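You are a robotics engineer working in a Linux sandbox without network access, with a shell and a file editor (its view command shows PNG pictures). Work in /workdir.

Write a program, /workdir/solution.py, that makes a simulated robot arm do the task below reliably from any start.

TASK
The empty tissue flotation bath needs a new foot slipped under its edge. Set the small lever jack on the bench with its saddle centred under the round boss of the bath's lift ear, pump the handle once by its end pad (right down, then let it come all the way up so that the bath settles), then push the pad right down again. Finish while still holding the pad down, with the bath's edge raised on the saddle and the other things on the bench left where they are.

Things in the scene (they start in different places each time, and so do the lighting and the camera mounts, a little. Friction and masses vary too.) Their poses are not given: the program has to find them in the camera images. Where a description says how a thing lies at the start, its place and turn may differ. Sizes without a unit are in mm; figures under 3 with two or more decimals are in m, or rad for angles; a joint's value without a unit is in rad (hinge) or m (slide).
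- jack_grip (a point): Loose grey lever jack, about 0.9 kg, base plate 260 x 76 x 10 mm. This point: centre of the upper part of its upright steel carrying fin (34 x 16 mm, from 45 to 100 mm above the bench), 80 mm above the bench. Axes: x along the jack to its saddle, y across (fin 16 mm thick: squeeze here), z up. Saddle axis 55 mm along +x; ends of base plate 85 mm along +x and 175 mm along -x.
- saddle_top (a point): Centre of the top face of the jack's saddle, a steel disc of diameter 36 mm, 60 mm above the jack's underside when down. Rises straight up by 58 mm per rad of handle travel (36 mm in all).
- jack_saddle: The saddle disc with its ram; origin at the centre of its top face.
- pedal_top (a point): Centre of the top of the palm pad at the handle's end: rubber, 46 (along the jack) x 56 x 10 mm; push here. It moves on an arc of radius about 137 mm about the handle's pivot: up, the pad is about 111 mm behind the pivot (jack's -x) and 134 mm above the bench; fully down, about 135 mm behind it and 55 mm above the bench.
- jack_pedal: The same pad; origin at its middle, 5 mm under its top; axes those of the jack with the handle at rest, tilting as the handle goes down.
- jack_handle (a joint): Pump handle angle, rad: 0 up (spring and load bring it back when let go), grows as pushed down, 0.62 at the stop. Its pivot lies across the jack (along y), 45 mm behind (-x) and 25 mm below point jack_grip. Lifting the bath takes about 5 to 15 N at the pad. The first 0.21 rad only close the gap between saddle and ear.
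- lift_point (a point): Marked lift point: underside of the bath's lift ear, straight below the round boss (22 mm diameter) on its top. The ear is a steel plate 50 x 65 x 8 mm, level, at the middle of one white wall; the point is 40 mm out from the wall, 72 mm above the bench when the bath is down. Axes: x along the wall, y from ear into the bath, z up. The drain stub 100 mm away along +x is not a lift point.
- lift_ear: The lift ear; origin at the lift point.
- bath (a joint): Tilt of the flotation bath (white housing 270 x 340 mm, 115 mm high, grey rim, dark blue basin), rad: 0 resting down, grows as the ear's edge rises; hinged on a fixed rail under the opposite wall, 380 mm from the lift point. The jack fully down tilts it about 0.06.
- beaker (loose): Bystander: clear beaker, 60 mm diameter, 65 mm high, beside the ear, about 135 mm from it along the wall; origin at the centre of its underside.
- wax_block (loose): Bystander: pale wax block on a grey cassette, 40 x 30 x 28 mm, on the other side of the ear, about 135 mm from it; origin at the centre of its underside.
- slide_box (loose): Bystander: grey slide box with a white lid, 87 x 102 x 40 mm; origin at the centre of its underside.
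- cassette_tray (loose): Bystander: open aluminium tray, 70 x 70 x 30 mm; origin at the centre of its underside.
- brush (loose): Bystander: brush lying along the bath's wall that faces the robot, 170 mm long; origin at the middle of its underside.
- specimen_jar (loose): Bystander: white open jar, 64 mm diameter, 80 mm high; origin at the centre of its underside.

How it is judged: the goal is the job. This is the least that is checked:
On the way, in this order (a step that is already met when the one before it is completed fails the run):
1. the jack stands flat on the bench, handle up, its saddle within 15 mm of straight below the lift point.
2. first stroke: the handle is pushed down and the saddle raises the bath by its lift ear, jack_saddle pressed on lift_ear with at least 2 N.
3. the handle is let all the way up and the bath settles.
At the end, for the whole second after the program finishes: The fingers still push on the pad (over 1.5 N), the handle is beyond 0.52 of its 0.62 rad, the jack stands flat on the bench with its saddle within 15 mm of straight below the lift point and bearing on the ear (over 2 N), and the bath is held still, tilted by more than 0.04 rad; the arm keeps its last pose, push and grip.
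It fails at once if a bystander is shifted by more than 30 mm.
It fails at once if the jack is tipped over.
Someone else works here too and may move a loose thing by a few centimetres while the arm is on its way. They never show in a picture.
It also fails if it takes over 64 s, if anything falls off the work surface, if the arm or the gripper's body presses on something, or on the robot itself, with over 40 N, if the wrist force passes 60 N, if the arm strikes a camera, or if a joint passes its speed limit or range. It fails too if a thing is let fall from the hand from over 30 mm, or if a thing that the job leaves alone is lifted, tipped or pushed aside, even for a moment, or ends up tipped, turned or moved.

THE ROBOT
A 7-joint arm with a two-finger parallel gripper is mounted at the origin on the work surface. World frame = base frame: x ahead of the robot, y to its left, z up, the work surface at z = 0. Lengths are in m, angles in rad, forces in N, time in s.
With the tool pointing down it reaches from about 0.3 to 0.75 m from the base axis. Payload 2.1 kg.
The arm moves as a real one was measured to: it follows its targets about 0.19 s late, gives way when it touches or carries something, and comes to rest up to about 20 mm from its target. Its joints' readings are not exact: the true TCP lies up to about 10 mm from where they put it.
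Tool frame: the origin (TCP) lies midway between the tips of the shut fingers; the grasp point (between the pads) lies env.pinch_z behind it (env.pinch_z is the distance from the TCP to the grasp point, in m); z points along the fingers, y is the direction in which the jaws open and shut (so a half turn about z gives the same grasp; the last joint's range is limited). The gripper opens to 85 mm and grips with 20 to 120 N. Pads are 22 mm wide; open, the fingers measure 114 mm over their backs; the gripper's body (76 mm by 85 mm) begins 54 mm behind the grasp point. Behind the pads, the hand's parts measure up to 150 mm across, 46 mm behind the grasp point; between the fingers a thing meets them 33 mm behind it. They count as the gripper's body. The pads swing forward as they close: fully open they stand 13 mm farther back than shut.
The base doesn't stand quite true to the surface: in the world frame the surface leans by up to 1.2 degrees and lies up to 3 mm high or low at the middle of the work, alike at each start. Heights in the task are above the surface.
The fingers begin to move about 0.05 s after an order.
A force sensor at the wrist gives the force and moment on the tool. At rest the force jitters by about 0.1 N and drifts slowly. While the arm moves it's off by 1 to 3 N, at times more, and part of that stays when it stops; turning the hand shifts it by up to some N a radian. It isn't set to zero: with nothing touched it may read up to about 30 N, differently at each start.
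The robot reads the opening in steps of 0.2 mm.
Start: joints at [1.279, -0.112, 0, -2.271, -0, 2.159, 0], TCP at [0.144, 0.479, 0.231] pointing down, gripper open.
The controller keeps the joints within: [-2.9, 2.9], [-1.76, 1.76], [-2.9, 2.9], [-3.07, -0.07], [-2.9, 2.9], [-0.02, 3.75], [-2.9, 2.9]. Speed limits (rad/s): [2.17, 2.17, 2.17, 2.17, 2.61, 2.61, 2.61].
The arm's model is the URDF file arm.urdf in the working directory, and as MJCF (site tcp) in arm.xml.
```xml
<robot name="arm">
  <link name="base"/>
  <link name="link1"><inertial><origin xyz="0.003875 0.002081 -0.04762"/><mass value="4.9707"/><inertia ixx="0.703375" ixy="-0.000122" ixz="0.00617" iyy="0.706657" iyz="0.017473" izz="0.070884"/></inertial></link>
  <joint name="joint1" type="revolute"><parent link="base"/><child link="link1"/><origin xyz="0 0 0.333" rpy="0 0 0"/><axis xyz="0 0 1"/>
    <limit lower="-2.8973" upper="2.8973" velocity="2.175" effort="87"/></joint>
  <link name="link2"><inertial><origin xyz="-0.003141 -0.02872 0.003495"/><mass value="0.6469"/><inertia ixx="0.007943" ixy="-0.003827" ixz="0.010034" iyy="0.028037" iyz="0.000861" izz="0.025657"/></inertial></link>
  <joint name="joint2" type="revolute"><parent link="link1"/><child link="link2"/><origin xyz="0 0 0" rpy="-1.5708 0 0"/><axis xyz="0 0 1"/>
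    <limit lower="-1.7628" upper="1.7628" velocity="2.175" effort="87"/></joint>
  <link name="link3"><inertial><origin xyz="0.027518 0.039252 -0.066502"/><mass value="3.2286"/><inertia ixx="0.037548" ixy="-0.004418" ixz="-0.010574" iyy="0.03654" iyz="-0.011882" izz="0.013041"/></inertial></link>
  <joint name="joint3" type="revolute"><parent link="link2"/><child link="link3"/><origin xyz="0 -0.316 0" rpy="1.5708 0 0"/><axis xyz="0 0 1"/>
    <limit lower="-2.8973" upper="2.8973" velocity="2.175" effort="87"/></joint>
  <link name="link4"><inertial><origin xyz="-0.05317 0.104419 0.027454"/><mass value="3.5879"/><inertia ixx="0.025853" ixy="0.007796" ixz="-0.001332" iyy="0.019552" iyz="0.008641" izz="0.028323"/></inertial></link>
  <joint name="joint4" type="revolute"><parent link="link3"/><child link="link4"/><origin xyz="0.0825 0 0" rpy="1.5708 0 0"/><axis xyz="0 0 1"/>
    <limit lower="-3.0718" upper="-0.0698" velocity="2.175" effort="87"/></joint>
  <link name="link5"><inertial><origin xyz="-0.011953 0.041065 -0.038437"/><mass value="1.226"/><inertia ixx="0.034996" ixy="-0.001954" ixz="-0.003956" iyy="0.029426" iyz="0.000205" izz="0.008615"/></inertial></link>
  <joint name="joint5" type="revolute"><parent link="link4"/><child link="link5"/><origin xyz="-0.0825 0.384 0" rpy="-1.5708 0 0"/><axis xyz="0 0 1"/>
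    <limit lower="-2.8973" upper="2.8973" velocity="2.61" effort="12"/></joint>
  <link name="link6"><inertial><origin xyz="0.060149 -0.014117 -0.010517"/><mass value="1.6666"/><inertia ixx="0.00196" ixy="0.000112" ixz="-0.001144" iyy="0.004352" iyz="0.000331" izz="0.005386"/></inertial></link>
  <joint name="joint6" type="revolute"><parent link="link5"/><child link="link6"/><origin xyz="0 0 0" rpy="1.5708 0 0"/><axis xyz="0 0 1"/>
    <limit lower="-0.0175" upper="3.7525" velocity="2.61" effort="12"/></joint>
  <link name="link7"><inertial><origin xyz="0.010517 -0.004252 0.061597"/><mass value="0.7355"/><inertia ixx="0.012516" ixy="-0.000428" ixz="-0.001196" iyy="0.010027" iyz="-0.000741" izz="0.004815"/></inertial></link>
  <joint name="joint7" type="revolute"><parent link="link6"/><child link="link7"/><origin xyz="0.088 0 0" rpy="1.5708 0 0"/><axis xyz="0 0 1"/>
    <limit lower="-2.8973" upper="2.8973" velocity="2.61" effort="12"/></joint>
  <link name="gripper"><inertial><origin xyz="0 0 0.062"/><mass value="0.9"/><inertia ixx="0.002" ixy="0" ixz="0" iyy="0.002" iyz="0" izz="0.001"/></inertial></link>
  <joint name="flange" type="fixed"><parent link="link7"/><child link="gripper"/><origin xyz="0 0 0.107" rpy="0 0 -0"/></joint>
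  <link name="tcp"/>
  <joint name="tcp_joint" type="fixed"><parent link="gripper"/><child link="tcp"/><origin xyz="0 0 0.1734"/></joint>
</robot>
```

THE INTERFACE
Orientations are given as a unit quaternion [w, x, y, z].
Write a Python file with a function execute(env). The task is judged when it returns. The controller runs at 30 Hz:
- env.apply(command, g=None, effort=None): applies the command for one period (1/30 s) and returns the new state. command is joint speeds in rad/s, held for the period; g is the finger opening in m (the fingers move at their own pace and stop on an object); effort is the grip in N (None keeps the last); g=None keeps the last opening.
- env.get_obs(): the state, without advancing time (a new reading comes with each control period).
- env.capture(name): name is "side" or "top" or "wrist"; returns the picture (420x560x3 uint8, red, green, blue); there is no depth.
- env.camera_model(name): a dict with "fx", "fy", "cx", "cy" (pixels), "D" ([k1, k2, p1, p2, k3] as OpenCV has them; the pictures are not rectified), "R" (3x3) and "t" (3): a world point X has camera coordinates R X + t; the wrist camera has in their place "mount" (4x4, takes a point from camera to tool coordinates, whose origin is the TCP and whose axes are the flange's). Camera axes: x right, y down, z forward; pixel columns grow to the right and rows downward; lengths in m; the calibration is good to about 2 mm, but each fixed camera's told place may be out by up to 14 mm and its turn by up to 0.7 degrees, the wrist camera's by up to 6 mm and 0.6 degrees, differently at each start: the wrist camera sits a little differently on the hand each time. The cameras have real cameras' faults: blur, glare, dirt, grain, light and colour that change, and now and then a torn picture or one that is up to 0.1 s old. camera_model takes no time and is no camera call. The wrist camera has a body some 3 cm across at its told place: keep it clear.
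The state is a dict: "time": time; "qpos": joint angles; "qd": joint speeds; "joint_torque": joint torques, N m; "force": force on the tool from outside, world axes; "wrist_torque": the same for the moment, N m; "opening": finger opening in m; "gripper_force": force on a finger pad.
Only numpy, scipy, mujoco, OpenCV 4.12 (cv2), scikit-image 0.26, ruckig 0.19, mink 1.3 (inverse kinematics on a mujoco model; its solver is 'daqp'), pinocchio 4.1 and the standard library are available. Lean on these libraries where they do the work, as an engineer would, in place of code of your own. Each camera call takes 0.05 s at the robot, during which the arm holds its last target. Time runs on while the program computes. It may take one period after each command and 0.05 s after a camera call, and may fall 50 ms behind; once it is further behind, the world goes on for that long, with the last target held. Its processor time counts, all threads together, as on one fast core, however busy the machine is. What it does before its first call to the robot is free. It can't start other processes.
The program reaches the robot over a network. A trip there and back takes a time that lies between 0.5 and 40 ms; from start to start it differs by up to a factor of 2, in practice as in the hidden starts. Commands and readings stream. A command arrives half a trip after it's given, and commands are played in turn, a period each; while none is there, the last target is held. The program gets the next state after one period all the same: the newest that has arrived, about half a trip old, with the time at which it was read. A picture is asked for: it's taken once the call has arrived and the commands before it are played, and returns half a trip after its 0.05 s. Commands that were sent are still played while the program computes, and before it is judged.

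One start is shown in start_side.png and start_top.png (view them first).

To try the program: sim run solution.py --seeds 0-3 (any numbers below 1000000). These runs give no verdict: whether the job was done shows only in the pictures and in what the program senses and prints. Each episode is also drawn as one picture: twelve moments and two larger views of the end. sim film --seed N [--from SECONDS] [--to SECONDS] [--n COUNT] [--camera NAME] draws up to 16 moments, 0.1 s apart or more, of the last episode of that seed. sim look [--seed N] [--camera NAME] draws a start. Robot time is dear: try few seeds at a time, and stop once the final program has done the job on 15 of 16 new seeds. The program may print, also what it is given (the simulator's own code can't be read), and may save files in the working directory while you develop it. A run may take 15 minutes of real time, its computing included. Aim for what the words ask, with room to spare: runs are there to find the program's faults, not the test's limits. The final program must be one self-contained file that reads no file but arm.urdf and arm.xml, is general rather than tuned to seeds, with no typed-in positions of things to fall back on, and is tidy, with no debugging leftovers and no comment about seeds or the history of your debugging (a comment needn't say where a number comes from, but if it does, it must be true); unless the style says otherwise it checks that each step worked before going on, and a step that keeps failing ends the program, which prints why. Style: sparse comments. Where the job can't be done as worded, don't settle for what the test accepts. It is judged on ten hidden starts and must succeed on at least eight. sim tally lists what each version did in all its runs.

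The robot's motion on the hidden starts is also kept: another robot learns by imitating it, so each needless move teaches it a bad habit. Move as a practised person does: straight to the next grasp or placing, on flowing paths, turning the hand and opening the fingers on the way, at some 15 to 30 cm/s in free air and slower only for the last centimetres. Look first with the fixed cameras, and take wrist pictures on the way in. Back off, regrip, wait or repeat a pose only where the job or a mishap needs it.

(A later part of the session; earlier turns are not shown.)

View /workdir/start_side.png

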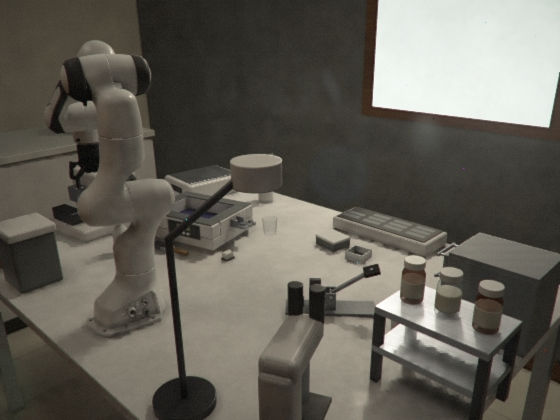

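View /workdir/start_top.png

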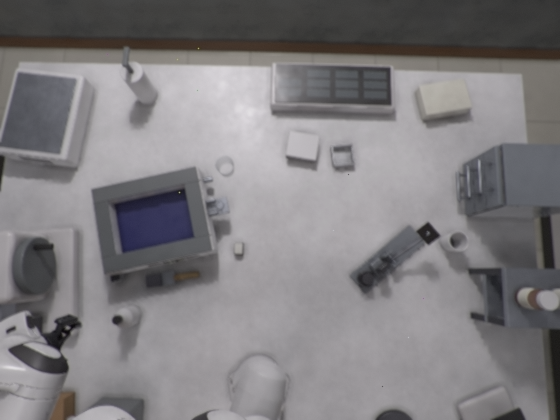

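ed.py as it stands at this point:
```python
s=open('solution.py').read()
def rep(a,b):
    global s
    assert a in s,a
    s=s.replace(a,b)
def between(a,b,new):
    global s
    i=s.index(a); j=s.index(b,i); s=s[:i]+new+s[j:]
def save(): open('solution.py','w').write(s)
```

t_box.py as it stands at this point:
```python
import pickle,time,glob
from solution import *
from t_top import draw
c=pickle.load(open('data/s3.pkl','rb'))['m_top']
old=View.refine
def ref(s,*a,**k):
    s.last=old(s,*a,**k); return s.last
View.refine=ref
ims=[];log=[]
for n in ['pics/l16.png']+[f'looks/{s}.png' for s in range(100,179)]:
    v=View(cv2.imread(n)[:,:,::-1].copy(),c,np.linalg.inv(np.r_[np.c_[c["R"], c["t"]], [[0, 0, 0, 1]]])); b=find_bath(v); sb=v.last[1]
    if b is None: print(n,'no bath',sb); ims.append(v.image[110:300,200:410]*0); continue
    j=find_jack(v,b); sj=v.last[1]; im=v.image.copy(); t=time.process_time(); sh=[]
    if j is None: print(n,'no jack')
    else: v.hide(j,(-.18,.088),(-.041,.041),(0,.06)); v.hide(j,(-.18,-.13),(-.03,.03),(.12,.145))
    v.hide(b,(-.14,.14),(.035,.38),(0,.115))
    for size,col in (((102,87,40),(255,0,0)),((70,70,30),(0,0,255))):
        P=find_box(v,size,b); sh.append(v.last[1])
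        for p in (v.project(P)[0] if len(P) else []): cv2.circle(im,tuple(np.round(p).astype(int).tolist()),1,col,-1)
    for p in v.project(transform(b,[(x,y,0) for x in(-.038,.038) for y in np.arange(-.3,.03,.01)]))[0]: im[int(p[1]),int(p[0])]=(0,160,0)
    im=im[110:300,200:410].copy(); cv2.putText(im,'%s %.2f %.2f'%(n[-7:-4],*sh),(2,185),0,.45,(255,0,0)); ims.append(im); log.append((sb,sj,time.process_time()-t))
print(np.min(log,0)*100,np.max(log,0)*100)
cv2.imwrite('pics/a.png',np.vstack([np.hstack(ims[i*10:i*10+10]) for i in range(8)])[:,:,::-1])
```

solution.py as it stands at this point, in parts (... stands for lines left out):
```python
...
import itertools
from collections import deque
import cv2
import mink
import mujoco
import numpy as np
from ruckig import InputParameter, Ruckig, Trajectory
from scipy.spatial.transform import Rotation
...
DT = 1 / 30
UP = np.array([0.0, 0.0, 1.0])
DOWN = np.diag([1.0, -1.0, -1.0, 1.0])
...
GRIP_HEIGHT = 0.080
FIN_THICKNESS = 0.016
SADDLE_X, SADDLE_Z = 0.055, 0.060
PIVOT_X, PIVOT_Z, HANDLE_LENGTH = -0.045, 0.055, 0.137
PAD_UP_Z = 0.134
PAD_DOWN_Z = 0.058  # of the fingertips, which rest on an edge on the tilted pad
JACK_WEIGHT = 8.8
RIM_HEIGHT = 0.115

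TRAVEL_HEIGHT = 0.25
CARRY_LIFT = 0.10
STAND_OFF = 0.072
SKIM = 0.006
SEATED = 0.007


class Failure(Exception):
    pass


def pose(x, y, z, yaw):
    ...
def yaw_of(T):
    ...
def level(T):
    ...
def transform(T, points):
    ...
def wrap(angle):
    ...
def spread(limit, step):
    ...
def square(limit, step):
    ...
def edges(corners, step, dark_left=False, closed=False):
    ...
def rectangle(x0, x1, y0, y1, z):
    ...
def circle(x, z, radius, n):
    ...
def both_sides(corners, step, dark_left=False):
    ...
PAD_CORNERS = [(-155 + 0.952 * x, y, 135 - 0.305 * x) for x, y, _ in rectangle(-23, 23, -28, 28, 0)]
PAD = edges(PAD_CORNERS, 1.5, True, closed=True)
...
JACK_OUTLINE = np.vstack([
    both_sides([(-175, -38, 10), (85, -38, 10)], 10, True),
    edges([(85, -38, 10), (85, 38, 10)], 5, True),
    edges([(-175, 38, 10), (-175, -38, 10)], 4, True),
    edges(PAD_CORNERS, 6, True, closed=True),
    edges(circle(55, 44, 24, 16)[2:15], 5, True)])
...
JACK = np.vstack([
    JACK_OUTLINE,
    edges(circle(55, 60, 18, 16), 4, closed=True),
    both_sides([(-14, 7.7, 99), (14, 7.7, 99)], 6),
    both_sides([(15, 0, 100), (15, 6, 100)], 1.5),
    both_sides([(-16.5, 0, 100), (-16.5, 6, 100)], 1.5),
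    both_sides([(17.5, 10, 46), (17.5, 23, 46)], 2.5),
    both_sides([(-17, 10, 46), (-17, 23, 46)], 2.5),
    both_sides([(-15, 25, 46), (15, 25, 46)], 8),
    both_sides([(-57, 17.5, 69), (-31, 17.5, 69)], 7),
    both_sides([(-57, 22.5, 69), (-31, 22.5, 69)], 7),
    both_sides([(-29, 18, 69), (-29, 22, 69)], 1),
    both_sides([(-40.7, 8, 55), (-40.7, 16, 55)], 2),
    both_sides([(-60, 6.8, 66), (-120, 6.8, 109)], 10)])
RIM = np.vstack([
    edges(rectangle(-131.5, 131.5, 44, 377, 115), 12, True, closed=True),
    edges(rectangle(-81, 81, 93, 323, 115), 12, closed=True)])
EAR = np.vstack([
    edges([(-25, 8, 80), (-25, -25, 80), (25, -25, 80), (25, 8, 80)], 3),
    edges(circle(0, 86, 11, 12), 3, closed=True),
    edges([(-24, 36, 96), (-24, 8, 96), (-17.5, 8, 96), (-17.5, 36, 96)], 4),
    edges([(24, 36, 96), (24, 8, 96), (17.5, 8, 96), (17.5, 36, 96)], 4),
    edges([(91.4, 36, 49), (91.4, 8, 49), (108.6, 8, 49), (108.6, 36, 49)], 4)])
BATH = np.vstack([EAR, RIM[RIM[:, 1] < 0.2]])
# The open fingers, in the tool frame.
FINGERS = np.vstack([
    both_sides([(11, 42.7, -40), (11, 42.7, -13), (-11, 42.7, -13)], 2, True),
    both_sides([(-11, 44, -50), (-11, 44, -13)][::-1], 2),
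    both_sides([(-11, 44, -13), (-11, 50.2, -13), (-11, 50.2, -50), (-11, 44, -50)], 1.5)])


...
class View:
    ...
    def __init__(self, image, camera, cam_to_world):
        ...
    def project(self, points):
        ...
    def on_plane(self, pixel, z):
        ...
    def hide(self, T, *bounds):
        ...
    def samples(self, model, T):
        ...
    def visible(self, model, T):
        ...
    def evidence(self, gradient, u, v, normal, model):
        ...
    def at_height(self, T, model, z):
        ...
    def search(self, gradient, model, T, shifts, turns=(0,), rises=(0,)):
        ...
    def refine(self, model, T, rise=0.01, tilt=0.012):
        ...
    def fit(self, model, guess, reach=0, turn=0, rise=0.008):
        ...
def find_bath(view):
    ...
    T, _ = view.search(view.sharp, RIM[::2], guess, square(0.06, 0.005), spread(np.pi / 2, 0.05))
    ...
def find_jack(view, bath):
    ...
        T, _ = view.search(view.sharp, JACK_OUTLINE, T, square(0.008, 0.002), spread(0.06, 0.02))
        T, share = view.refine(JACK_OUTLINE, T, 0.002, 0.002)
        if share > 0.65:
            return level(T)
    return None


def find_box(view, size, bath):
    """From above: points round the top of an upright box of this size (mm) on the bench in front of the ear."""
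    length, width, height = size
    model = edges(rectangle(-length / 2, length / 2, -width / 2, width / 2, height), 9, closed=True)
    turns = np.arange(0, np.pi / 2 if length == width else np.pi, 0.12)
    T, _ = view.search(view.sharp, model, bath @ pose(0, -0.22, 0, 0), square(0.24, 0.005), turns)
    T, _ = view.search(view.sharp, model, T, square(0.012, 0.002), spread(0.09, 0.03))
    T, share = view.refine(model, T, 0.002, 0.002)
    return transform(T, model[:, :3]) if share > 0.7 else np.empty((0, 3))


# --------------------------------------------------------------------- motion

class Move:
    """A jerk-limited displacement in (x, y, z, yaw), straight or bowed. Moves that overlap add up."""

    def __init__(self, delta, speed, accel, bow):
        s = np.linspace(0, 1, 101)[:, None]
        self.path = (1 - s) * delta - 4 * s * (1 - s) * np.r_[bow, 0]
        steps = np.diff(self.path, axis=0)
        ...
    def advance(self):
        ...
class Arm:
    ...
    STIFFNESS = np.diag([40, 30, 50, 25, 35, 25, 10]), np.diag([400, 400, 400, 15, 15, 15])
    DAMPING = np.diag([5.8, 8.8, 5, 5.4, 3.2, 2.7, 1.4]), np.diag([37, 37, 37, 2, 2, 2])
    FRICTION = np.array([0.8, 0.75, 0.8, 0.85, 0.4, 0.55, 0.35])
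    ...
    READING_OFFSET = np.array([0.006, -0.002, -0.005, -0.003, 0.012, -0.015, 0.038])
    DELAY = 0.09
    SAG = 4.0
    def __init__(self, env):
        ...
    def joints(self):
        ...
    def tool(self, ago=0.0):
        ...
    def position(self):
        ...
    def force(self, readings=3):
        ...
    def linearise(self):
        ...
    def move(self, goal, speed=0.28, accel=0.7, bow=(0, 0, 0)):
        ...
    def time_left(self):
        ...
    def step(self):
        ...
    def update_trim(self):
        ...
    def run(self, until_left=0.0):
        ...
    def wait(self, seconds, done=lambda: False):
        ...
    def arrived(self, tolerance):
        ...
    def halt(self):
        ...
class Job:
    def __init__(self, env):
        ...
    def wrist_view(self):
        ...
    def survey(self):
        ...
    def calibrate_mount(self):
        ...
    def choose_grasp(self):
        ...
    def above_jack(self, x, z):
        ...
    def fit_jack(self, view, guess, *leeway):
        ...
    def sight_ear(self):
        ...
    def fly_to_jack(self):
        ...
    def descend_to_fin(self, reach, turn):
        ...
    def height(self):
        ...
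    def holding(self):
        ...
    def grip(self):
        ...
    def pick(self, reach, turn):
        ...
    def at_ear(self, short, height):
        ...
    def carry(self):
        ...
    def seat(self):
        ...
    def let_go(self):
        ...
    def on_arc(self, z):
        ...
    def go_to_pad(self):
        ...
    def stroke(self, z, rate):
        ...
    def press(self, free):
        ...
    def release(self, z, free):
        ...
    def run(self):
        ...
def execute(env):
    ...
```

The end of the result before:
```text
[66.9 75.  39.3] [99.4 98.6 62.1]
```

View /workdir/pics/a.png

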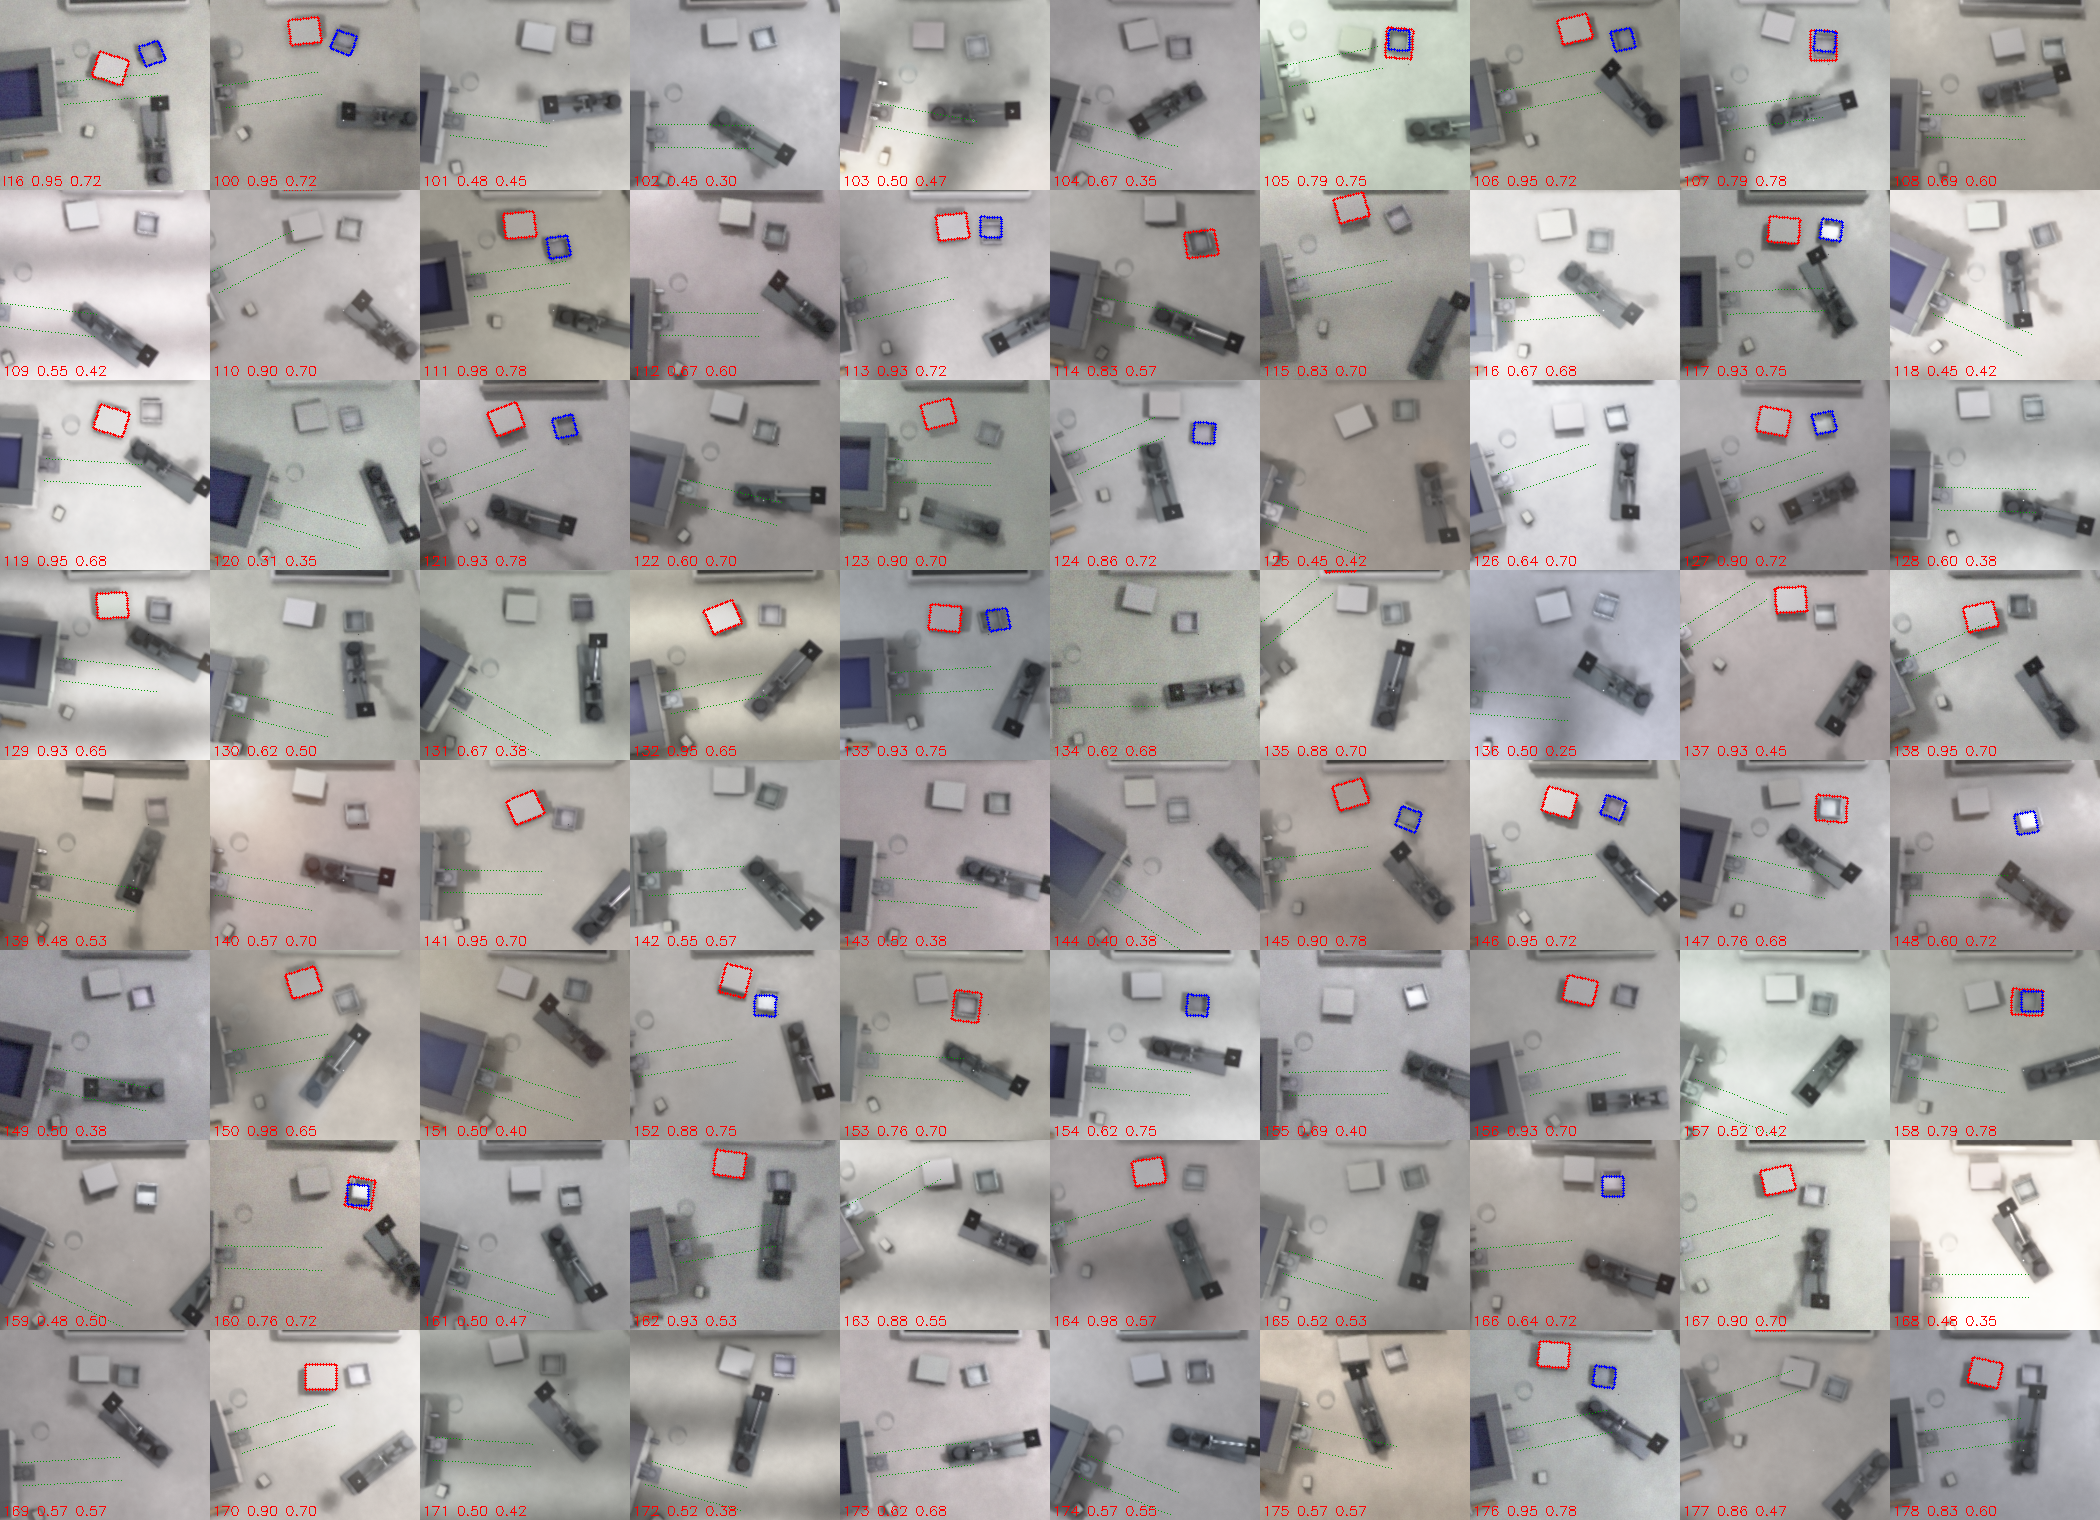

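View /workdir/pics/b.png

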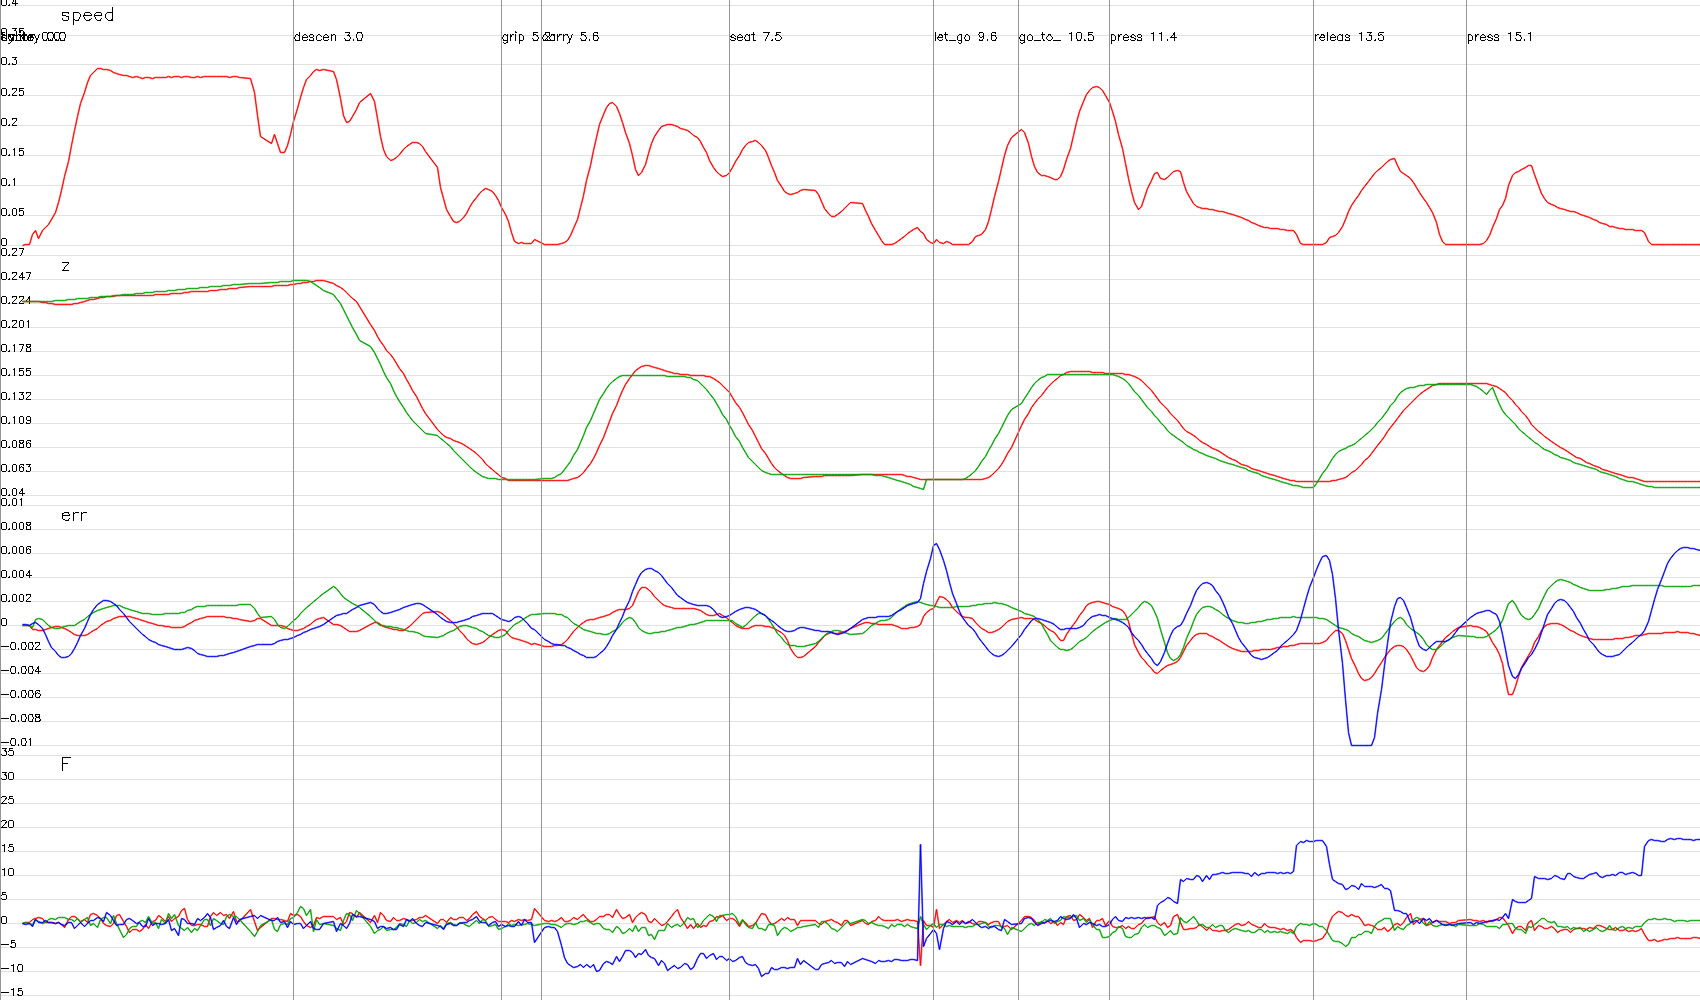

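```bash
cd /workdir; python - <<'E'
from ed import *
between("def find_box","\n\n# --------------------------------------------------------------------- motion",'''def clear_heading(view, bath, jack):
    """From above: the least turn of the jack about the lift point that keeps its lane off things on the bench."""
    view.hide(bath, (-0.15, 0.15), (0.01, 0.38), (0, RIM_HEIGHT))
    view.hide(bath, (-0.05, 0.05), (-0.05, 0.04), (0, 0.08))
    view.hide(jack, (-0.19, 0.10), (-0.055, 0.055), (0, 0.07))
    view.hide(jack, (-0.19, -0.10), (-0.04, 0.04), (0.07, 0.145))
    ground = square(0.36, 0.003)
    ground = ground[ground[:, 1] < 0]
    pixels = view.project(transform(bath, np.c_[ground, np.zeros(len(ground))]))[0].astype(np.float32)
    # The bench is plain and shadows are soft, so sharp edges mark things.
    contrast = cv2.remap(cv2.magnitude(*view.sharp), pixels[:, None], None, cv2.INTER_LINEAR)[:, 0]
    occupied = np.clip(contrast / view.noise - 1, 0, 1)
    ground, occupied = ground[occupied > 0], occupied[occupied > 0]

    def cost(heading):
        across, along = (ground @ pose(0, 0, 0, heading)[:2, :2]).T
        gap = np.maximum(np.abs(across) - 0.038, -along - 0.23 - STAND_OFF)
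        return occupied @ np.clip(1 - gap / 0.025, 0, 1) ** 2 + 12 * abs(heading)

    return min(spread(MAX_HEADING, 0.025), key=cost)
''')
rep("SEATED = 0.007","SEATED = 0.007\nMAX_HEADING = 0.5")
save()
E
cat > t_box.py <<'E'
import pickle,time,glob
from solution import *
c=pickle.load(open('data/s3.pkl','rb'))['m_top']
ims=[];log=[]
for n in ['pics/l16.png']+[f'looks/{s}.png' for s in range(100,179)]:
    v=View(cv2.imread(n)[:,:,::-1].copy(),c,np.linalg.inv(np.r_[np.c_[c["R"], c["t"]], [[0, 0, 0, 1]]])); b=find_bath(v)
    j=find_jack(v,b); im=v.image.copy(); t=time.process_time(); h=clear_heading(v,b,j); log.append(time.process_time()-t)
    im[cv2.magnitude(*v.sharp)>1.3*v.noise]=(255,0,0)
    for p in v.project(transform(b@pose(0,0,0,h),[(x,y,0) for x in(-.038,.038) for y in np.arange(-.3,.03,.004)]))[0]: im[int(p[1]),int(p[0])]=(0,160,0)
    im=im[100:290,180:390].copy(); cv2.putText(im,'%s %.0f'%(n[-7:-4],np.degrees(h)),(2,185),0,.45,(0,0,255)); ims.append(im)
print(max(log))
cv2.imwrite('pics/a.png',np.vstack([np.hstack(ims[i*10:i*10+10]) for i in range(8)])[:,:,::-1])
E
export OMP_NUM_THREADS=1 OPENBLAS_NUM_THREADS=1; python t_box.py
```

View /workdir/pics/a.png

```text
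0.029369482999999974
```

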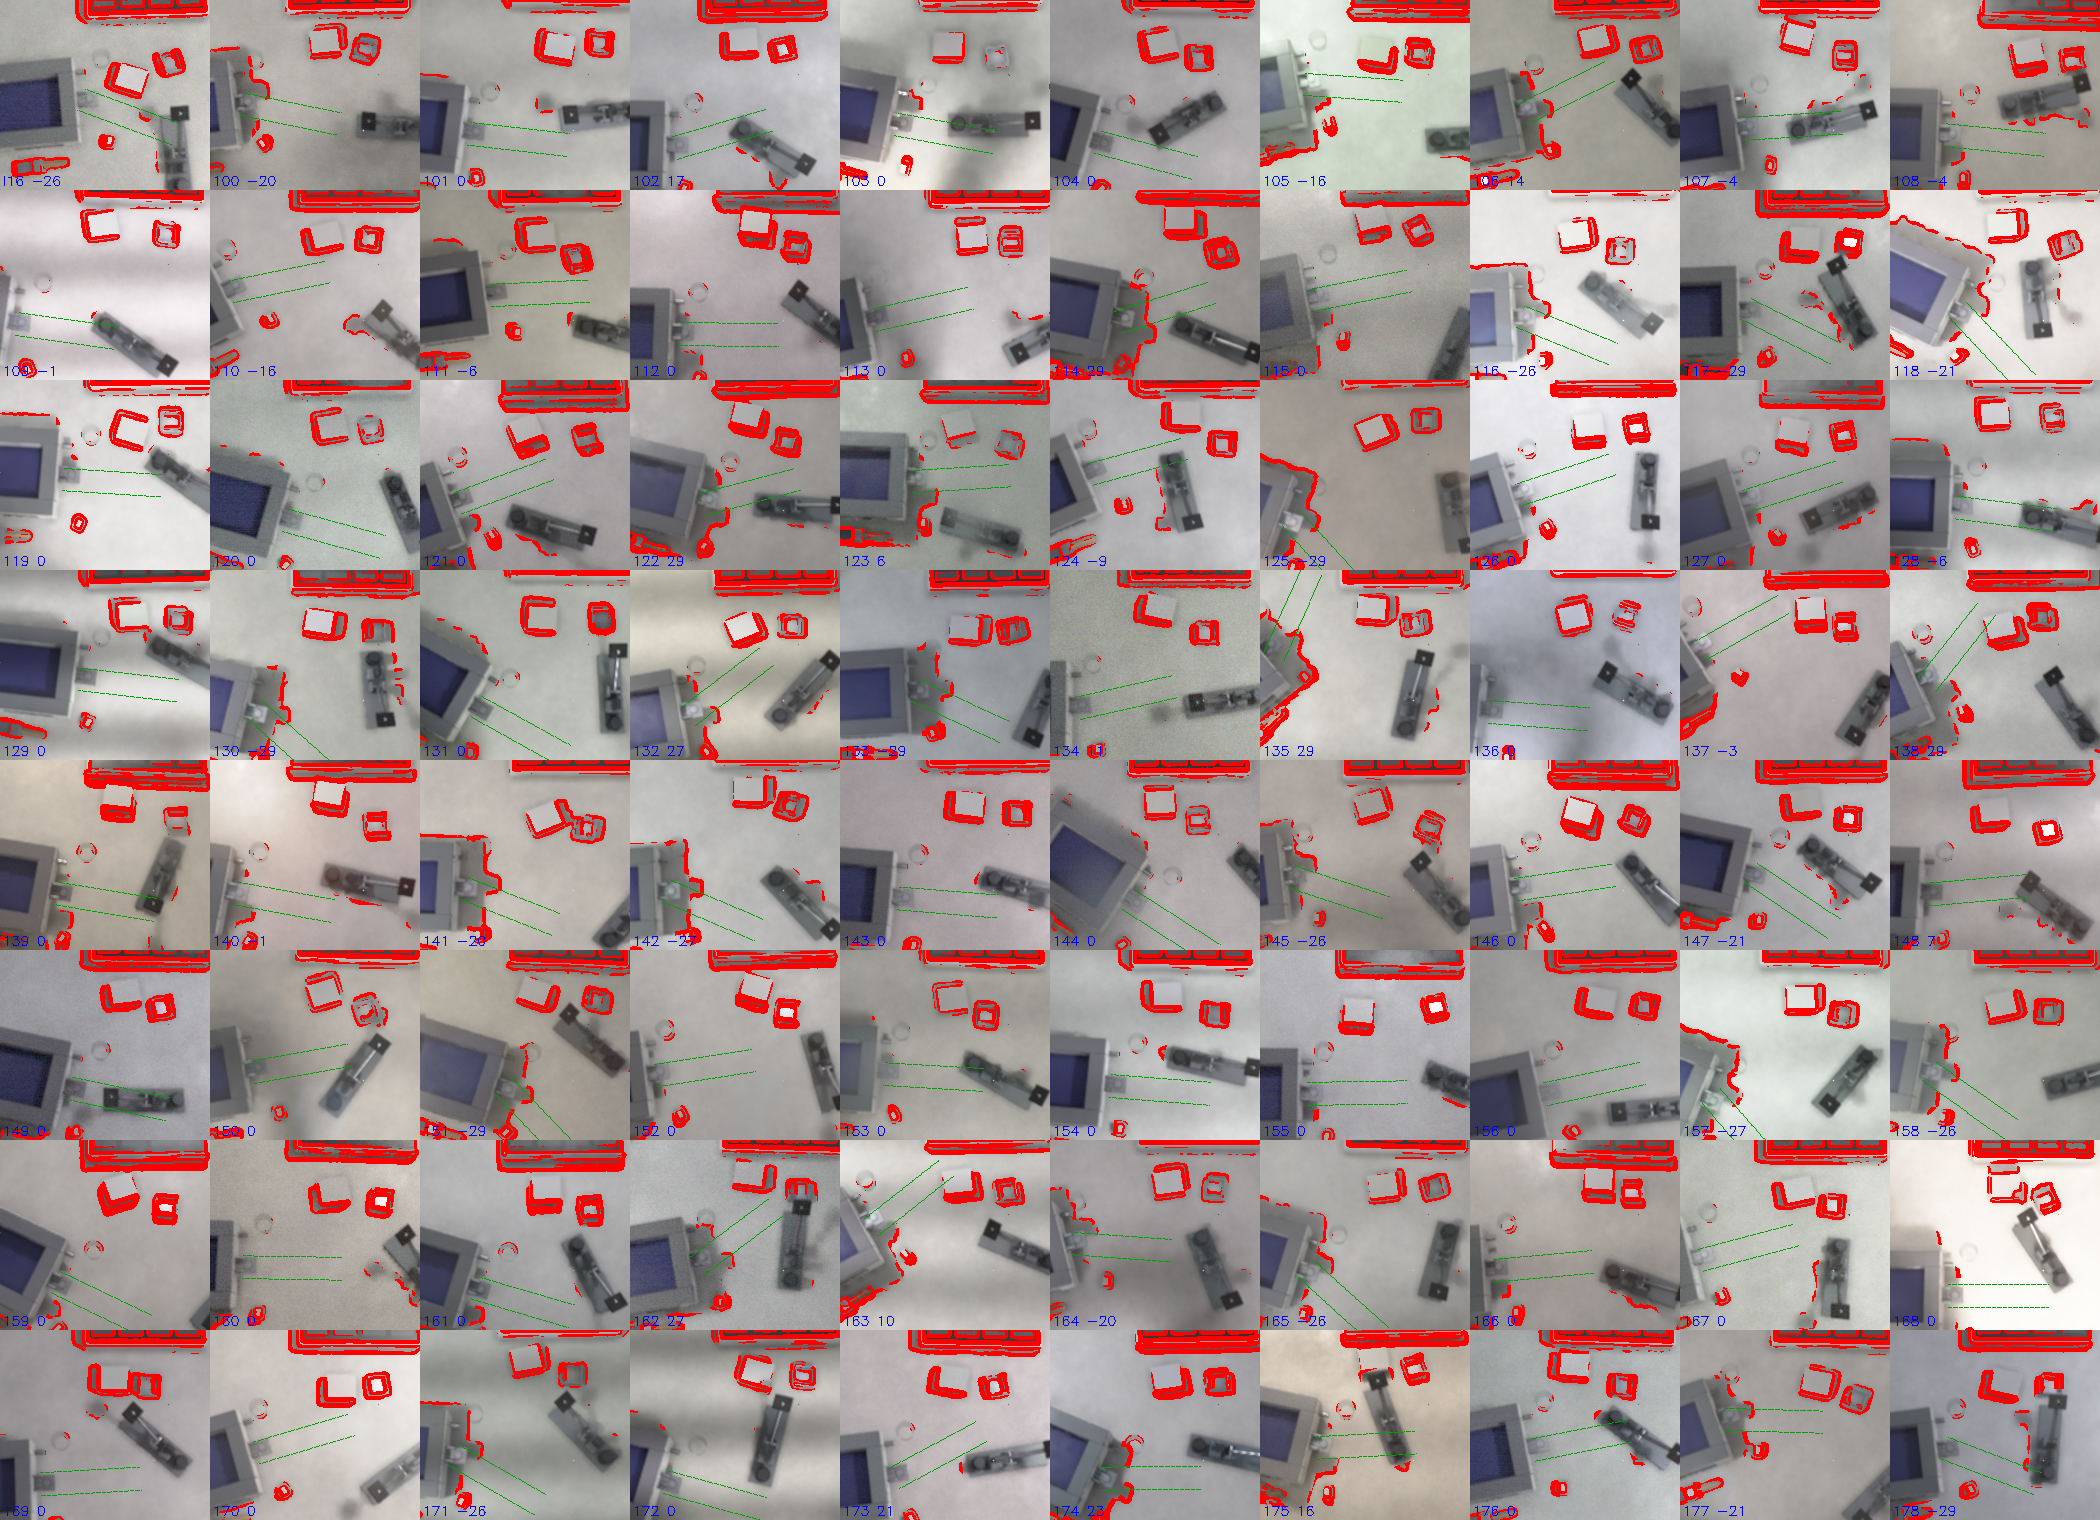

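```bash
cd /workdir; python - <<'E'
from ed import *
between("def clear_heading","\n\n# --------------------------------------------------------------------- motion",'''def find_boxes(view, bath, jack):
    """From above: outline points of whatever looks like the slide box or the tray, in front of the ear."""
    view.hide(bath, (-0.14, 0.14), (0.035, 0.38), (0, RIM_HEIGHT))
    view.hide(bath, (-0.028, 0.028), (-0.028, 0.04), (0.07, 0.1))
    view.hide(jack, (-0.178, 0.088), (-0.041, 0.041), (0, 0.06))
    view.hide(jack, (-0.18, -0.13), (-0.031, 0.031), (0.12, 0.145))
    points = [np.empty((0, 3))]
    for model, symmetry in (SLIDE_BOX, np.pi), (TRAY, np.pi / 2):
        # Each patch gets its own best fit, so that a bold thing can't hide a faint one.
        for x, y in itertools.product(spread(0.12, 0.12), (-0.12, -0.22, -0.32)):
            guess = bath @ pose(x, y, 0, 0)
            T, score = view.search(view.sharp, model[::2], guess, square(0.07, 0.005), np.arange(0, symmetry, 0.13))
            if score > 0.3:
                T, _ = view.search(view.sharp, model, T, square(0.006, 0.002), spread(0.06, 0.06))
                T, share = view.refine(model, T, 0.002, 0.002)
                if share > 0.75:
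                    points.append(transform(T, model[:, :3]))
    return np.vstack(points)


def clear_heading(bath, obstacles):
    """The least turn of the jack about the lift point that keeps its lane clear, or else the clearest."""
    obstacles = transform(np.linalg.inv(bath), obstacles)

    def clearance(heading):
        across, along, _ = transform(pose(0, 0, 0, -heading), obstacles).T
        return np.min(np.maximum(np.abs(across) - 0.038, -along - 0.23 - STAND_OFF), initial=0.02)

    return max(spread(MAX_HEADING, 0.025), key=lambda heading: clearance(heading) - 0.005 * abs(heading))
''')
rep("# The open fingers, in","""SLIDE_BOX = edges(rectangle(-51, 51, -43.5, 43.5, 40), 6, closed=True)
TRAY = edges(rectangle(-35, 35, -35, 35, 30), 5, closed=True)
# The open fingers, in""")
save()
E
cat > t_box.py <<'E'
import pickle,time,glob
from solution import *
c=pickle.load(open('data/s3.pkl','rb'))['m_top']
ims=[];log=[]
for n in ['pics/l16.png']+[f'looks/{s}.png' for s in range(100,179)]:
    v=View(cv2.imread(n)[:,:,::-1].copy(),c,np.linalg.inv(np.r_[np.c_[c["R"], c["t"]], [[0, 0, 0, 1]]])); b=find_bath(v)
    j=find_jack(v,b); im=v.image.copy(); t=time.process_time(); P=find_boxes(v,b,j); h=clear_heading(b,P); log.append(time.process_time()-t)
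    for p in (v.project(P)[0] if len(P) else []): cv2.circle(im,tuple(np.round(p).astype(int).tolist()),1,(255,0,0),-1)
    for p in v.project(transform(b@pose(0,0,0,h),[(x,y,0) for x in(-.038,.038) for y in np.arange(-.3,.03,.004)]))[0]: im[int(p[1]),int(p[0])]=(0,160,0)
    im=im[100:290,180:390].copy(); cv2.putText(im,'%s %.0f'%(n[-7:-4],np.degrees(h)),(2,185),0,.45,(0,0,255)); ims.append(im)
print(np.mean(log),max(log))
cv2.imwrite('pics/a.png',np.vstack([np.hstack(ims[i*10:i*10+10]) for i in range(8)])[:,:,::-1])
E
export OMP_NUM_THREADS=1 OPENBLAS_NUM_THREADS=1; python t_box.py
```

View /workdir/pics/a.png

```text
0.23734097028749973 0.3049851670000052
```

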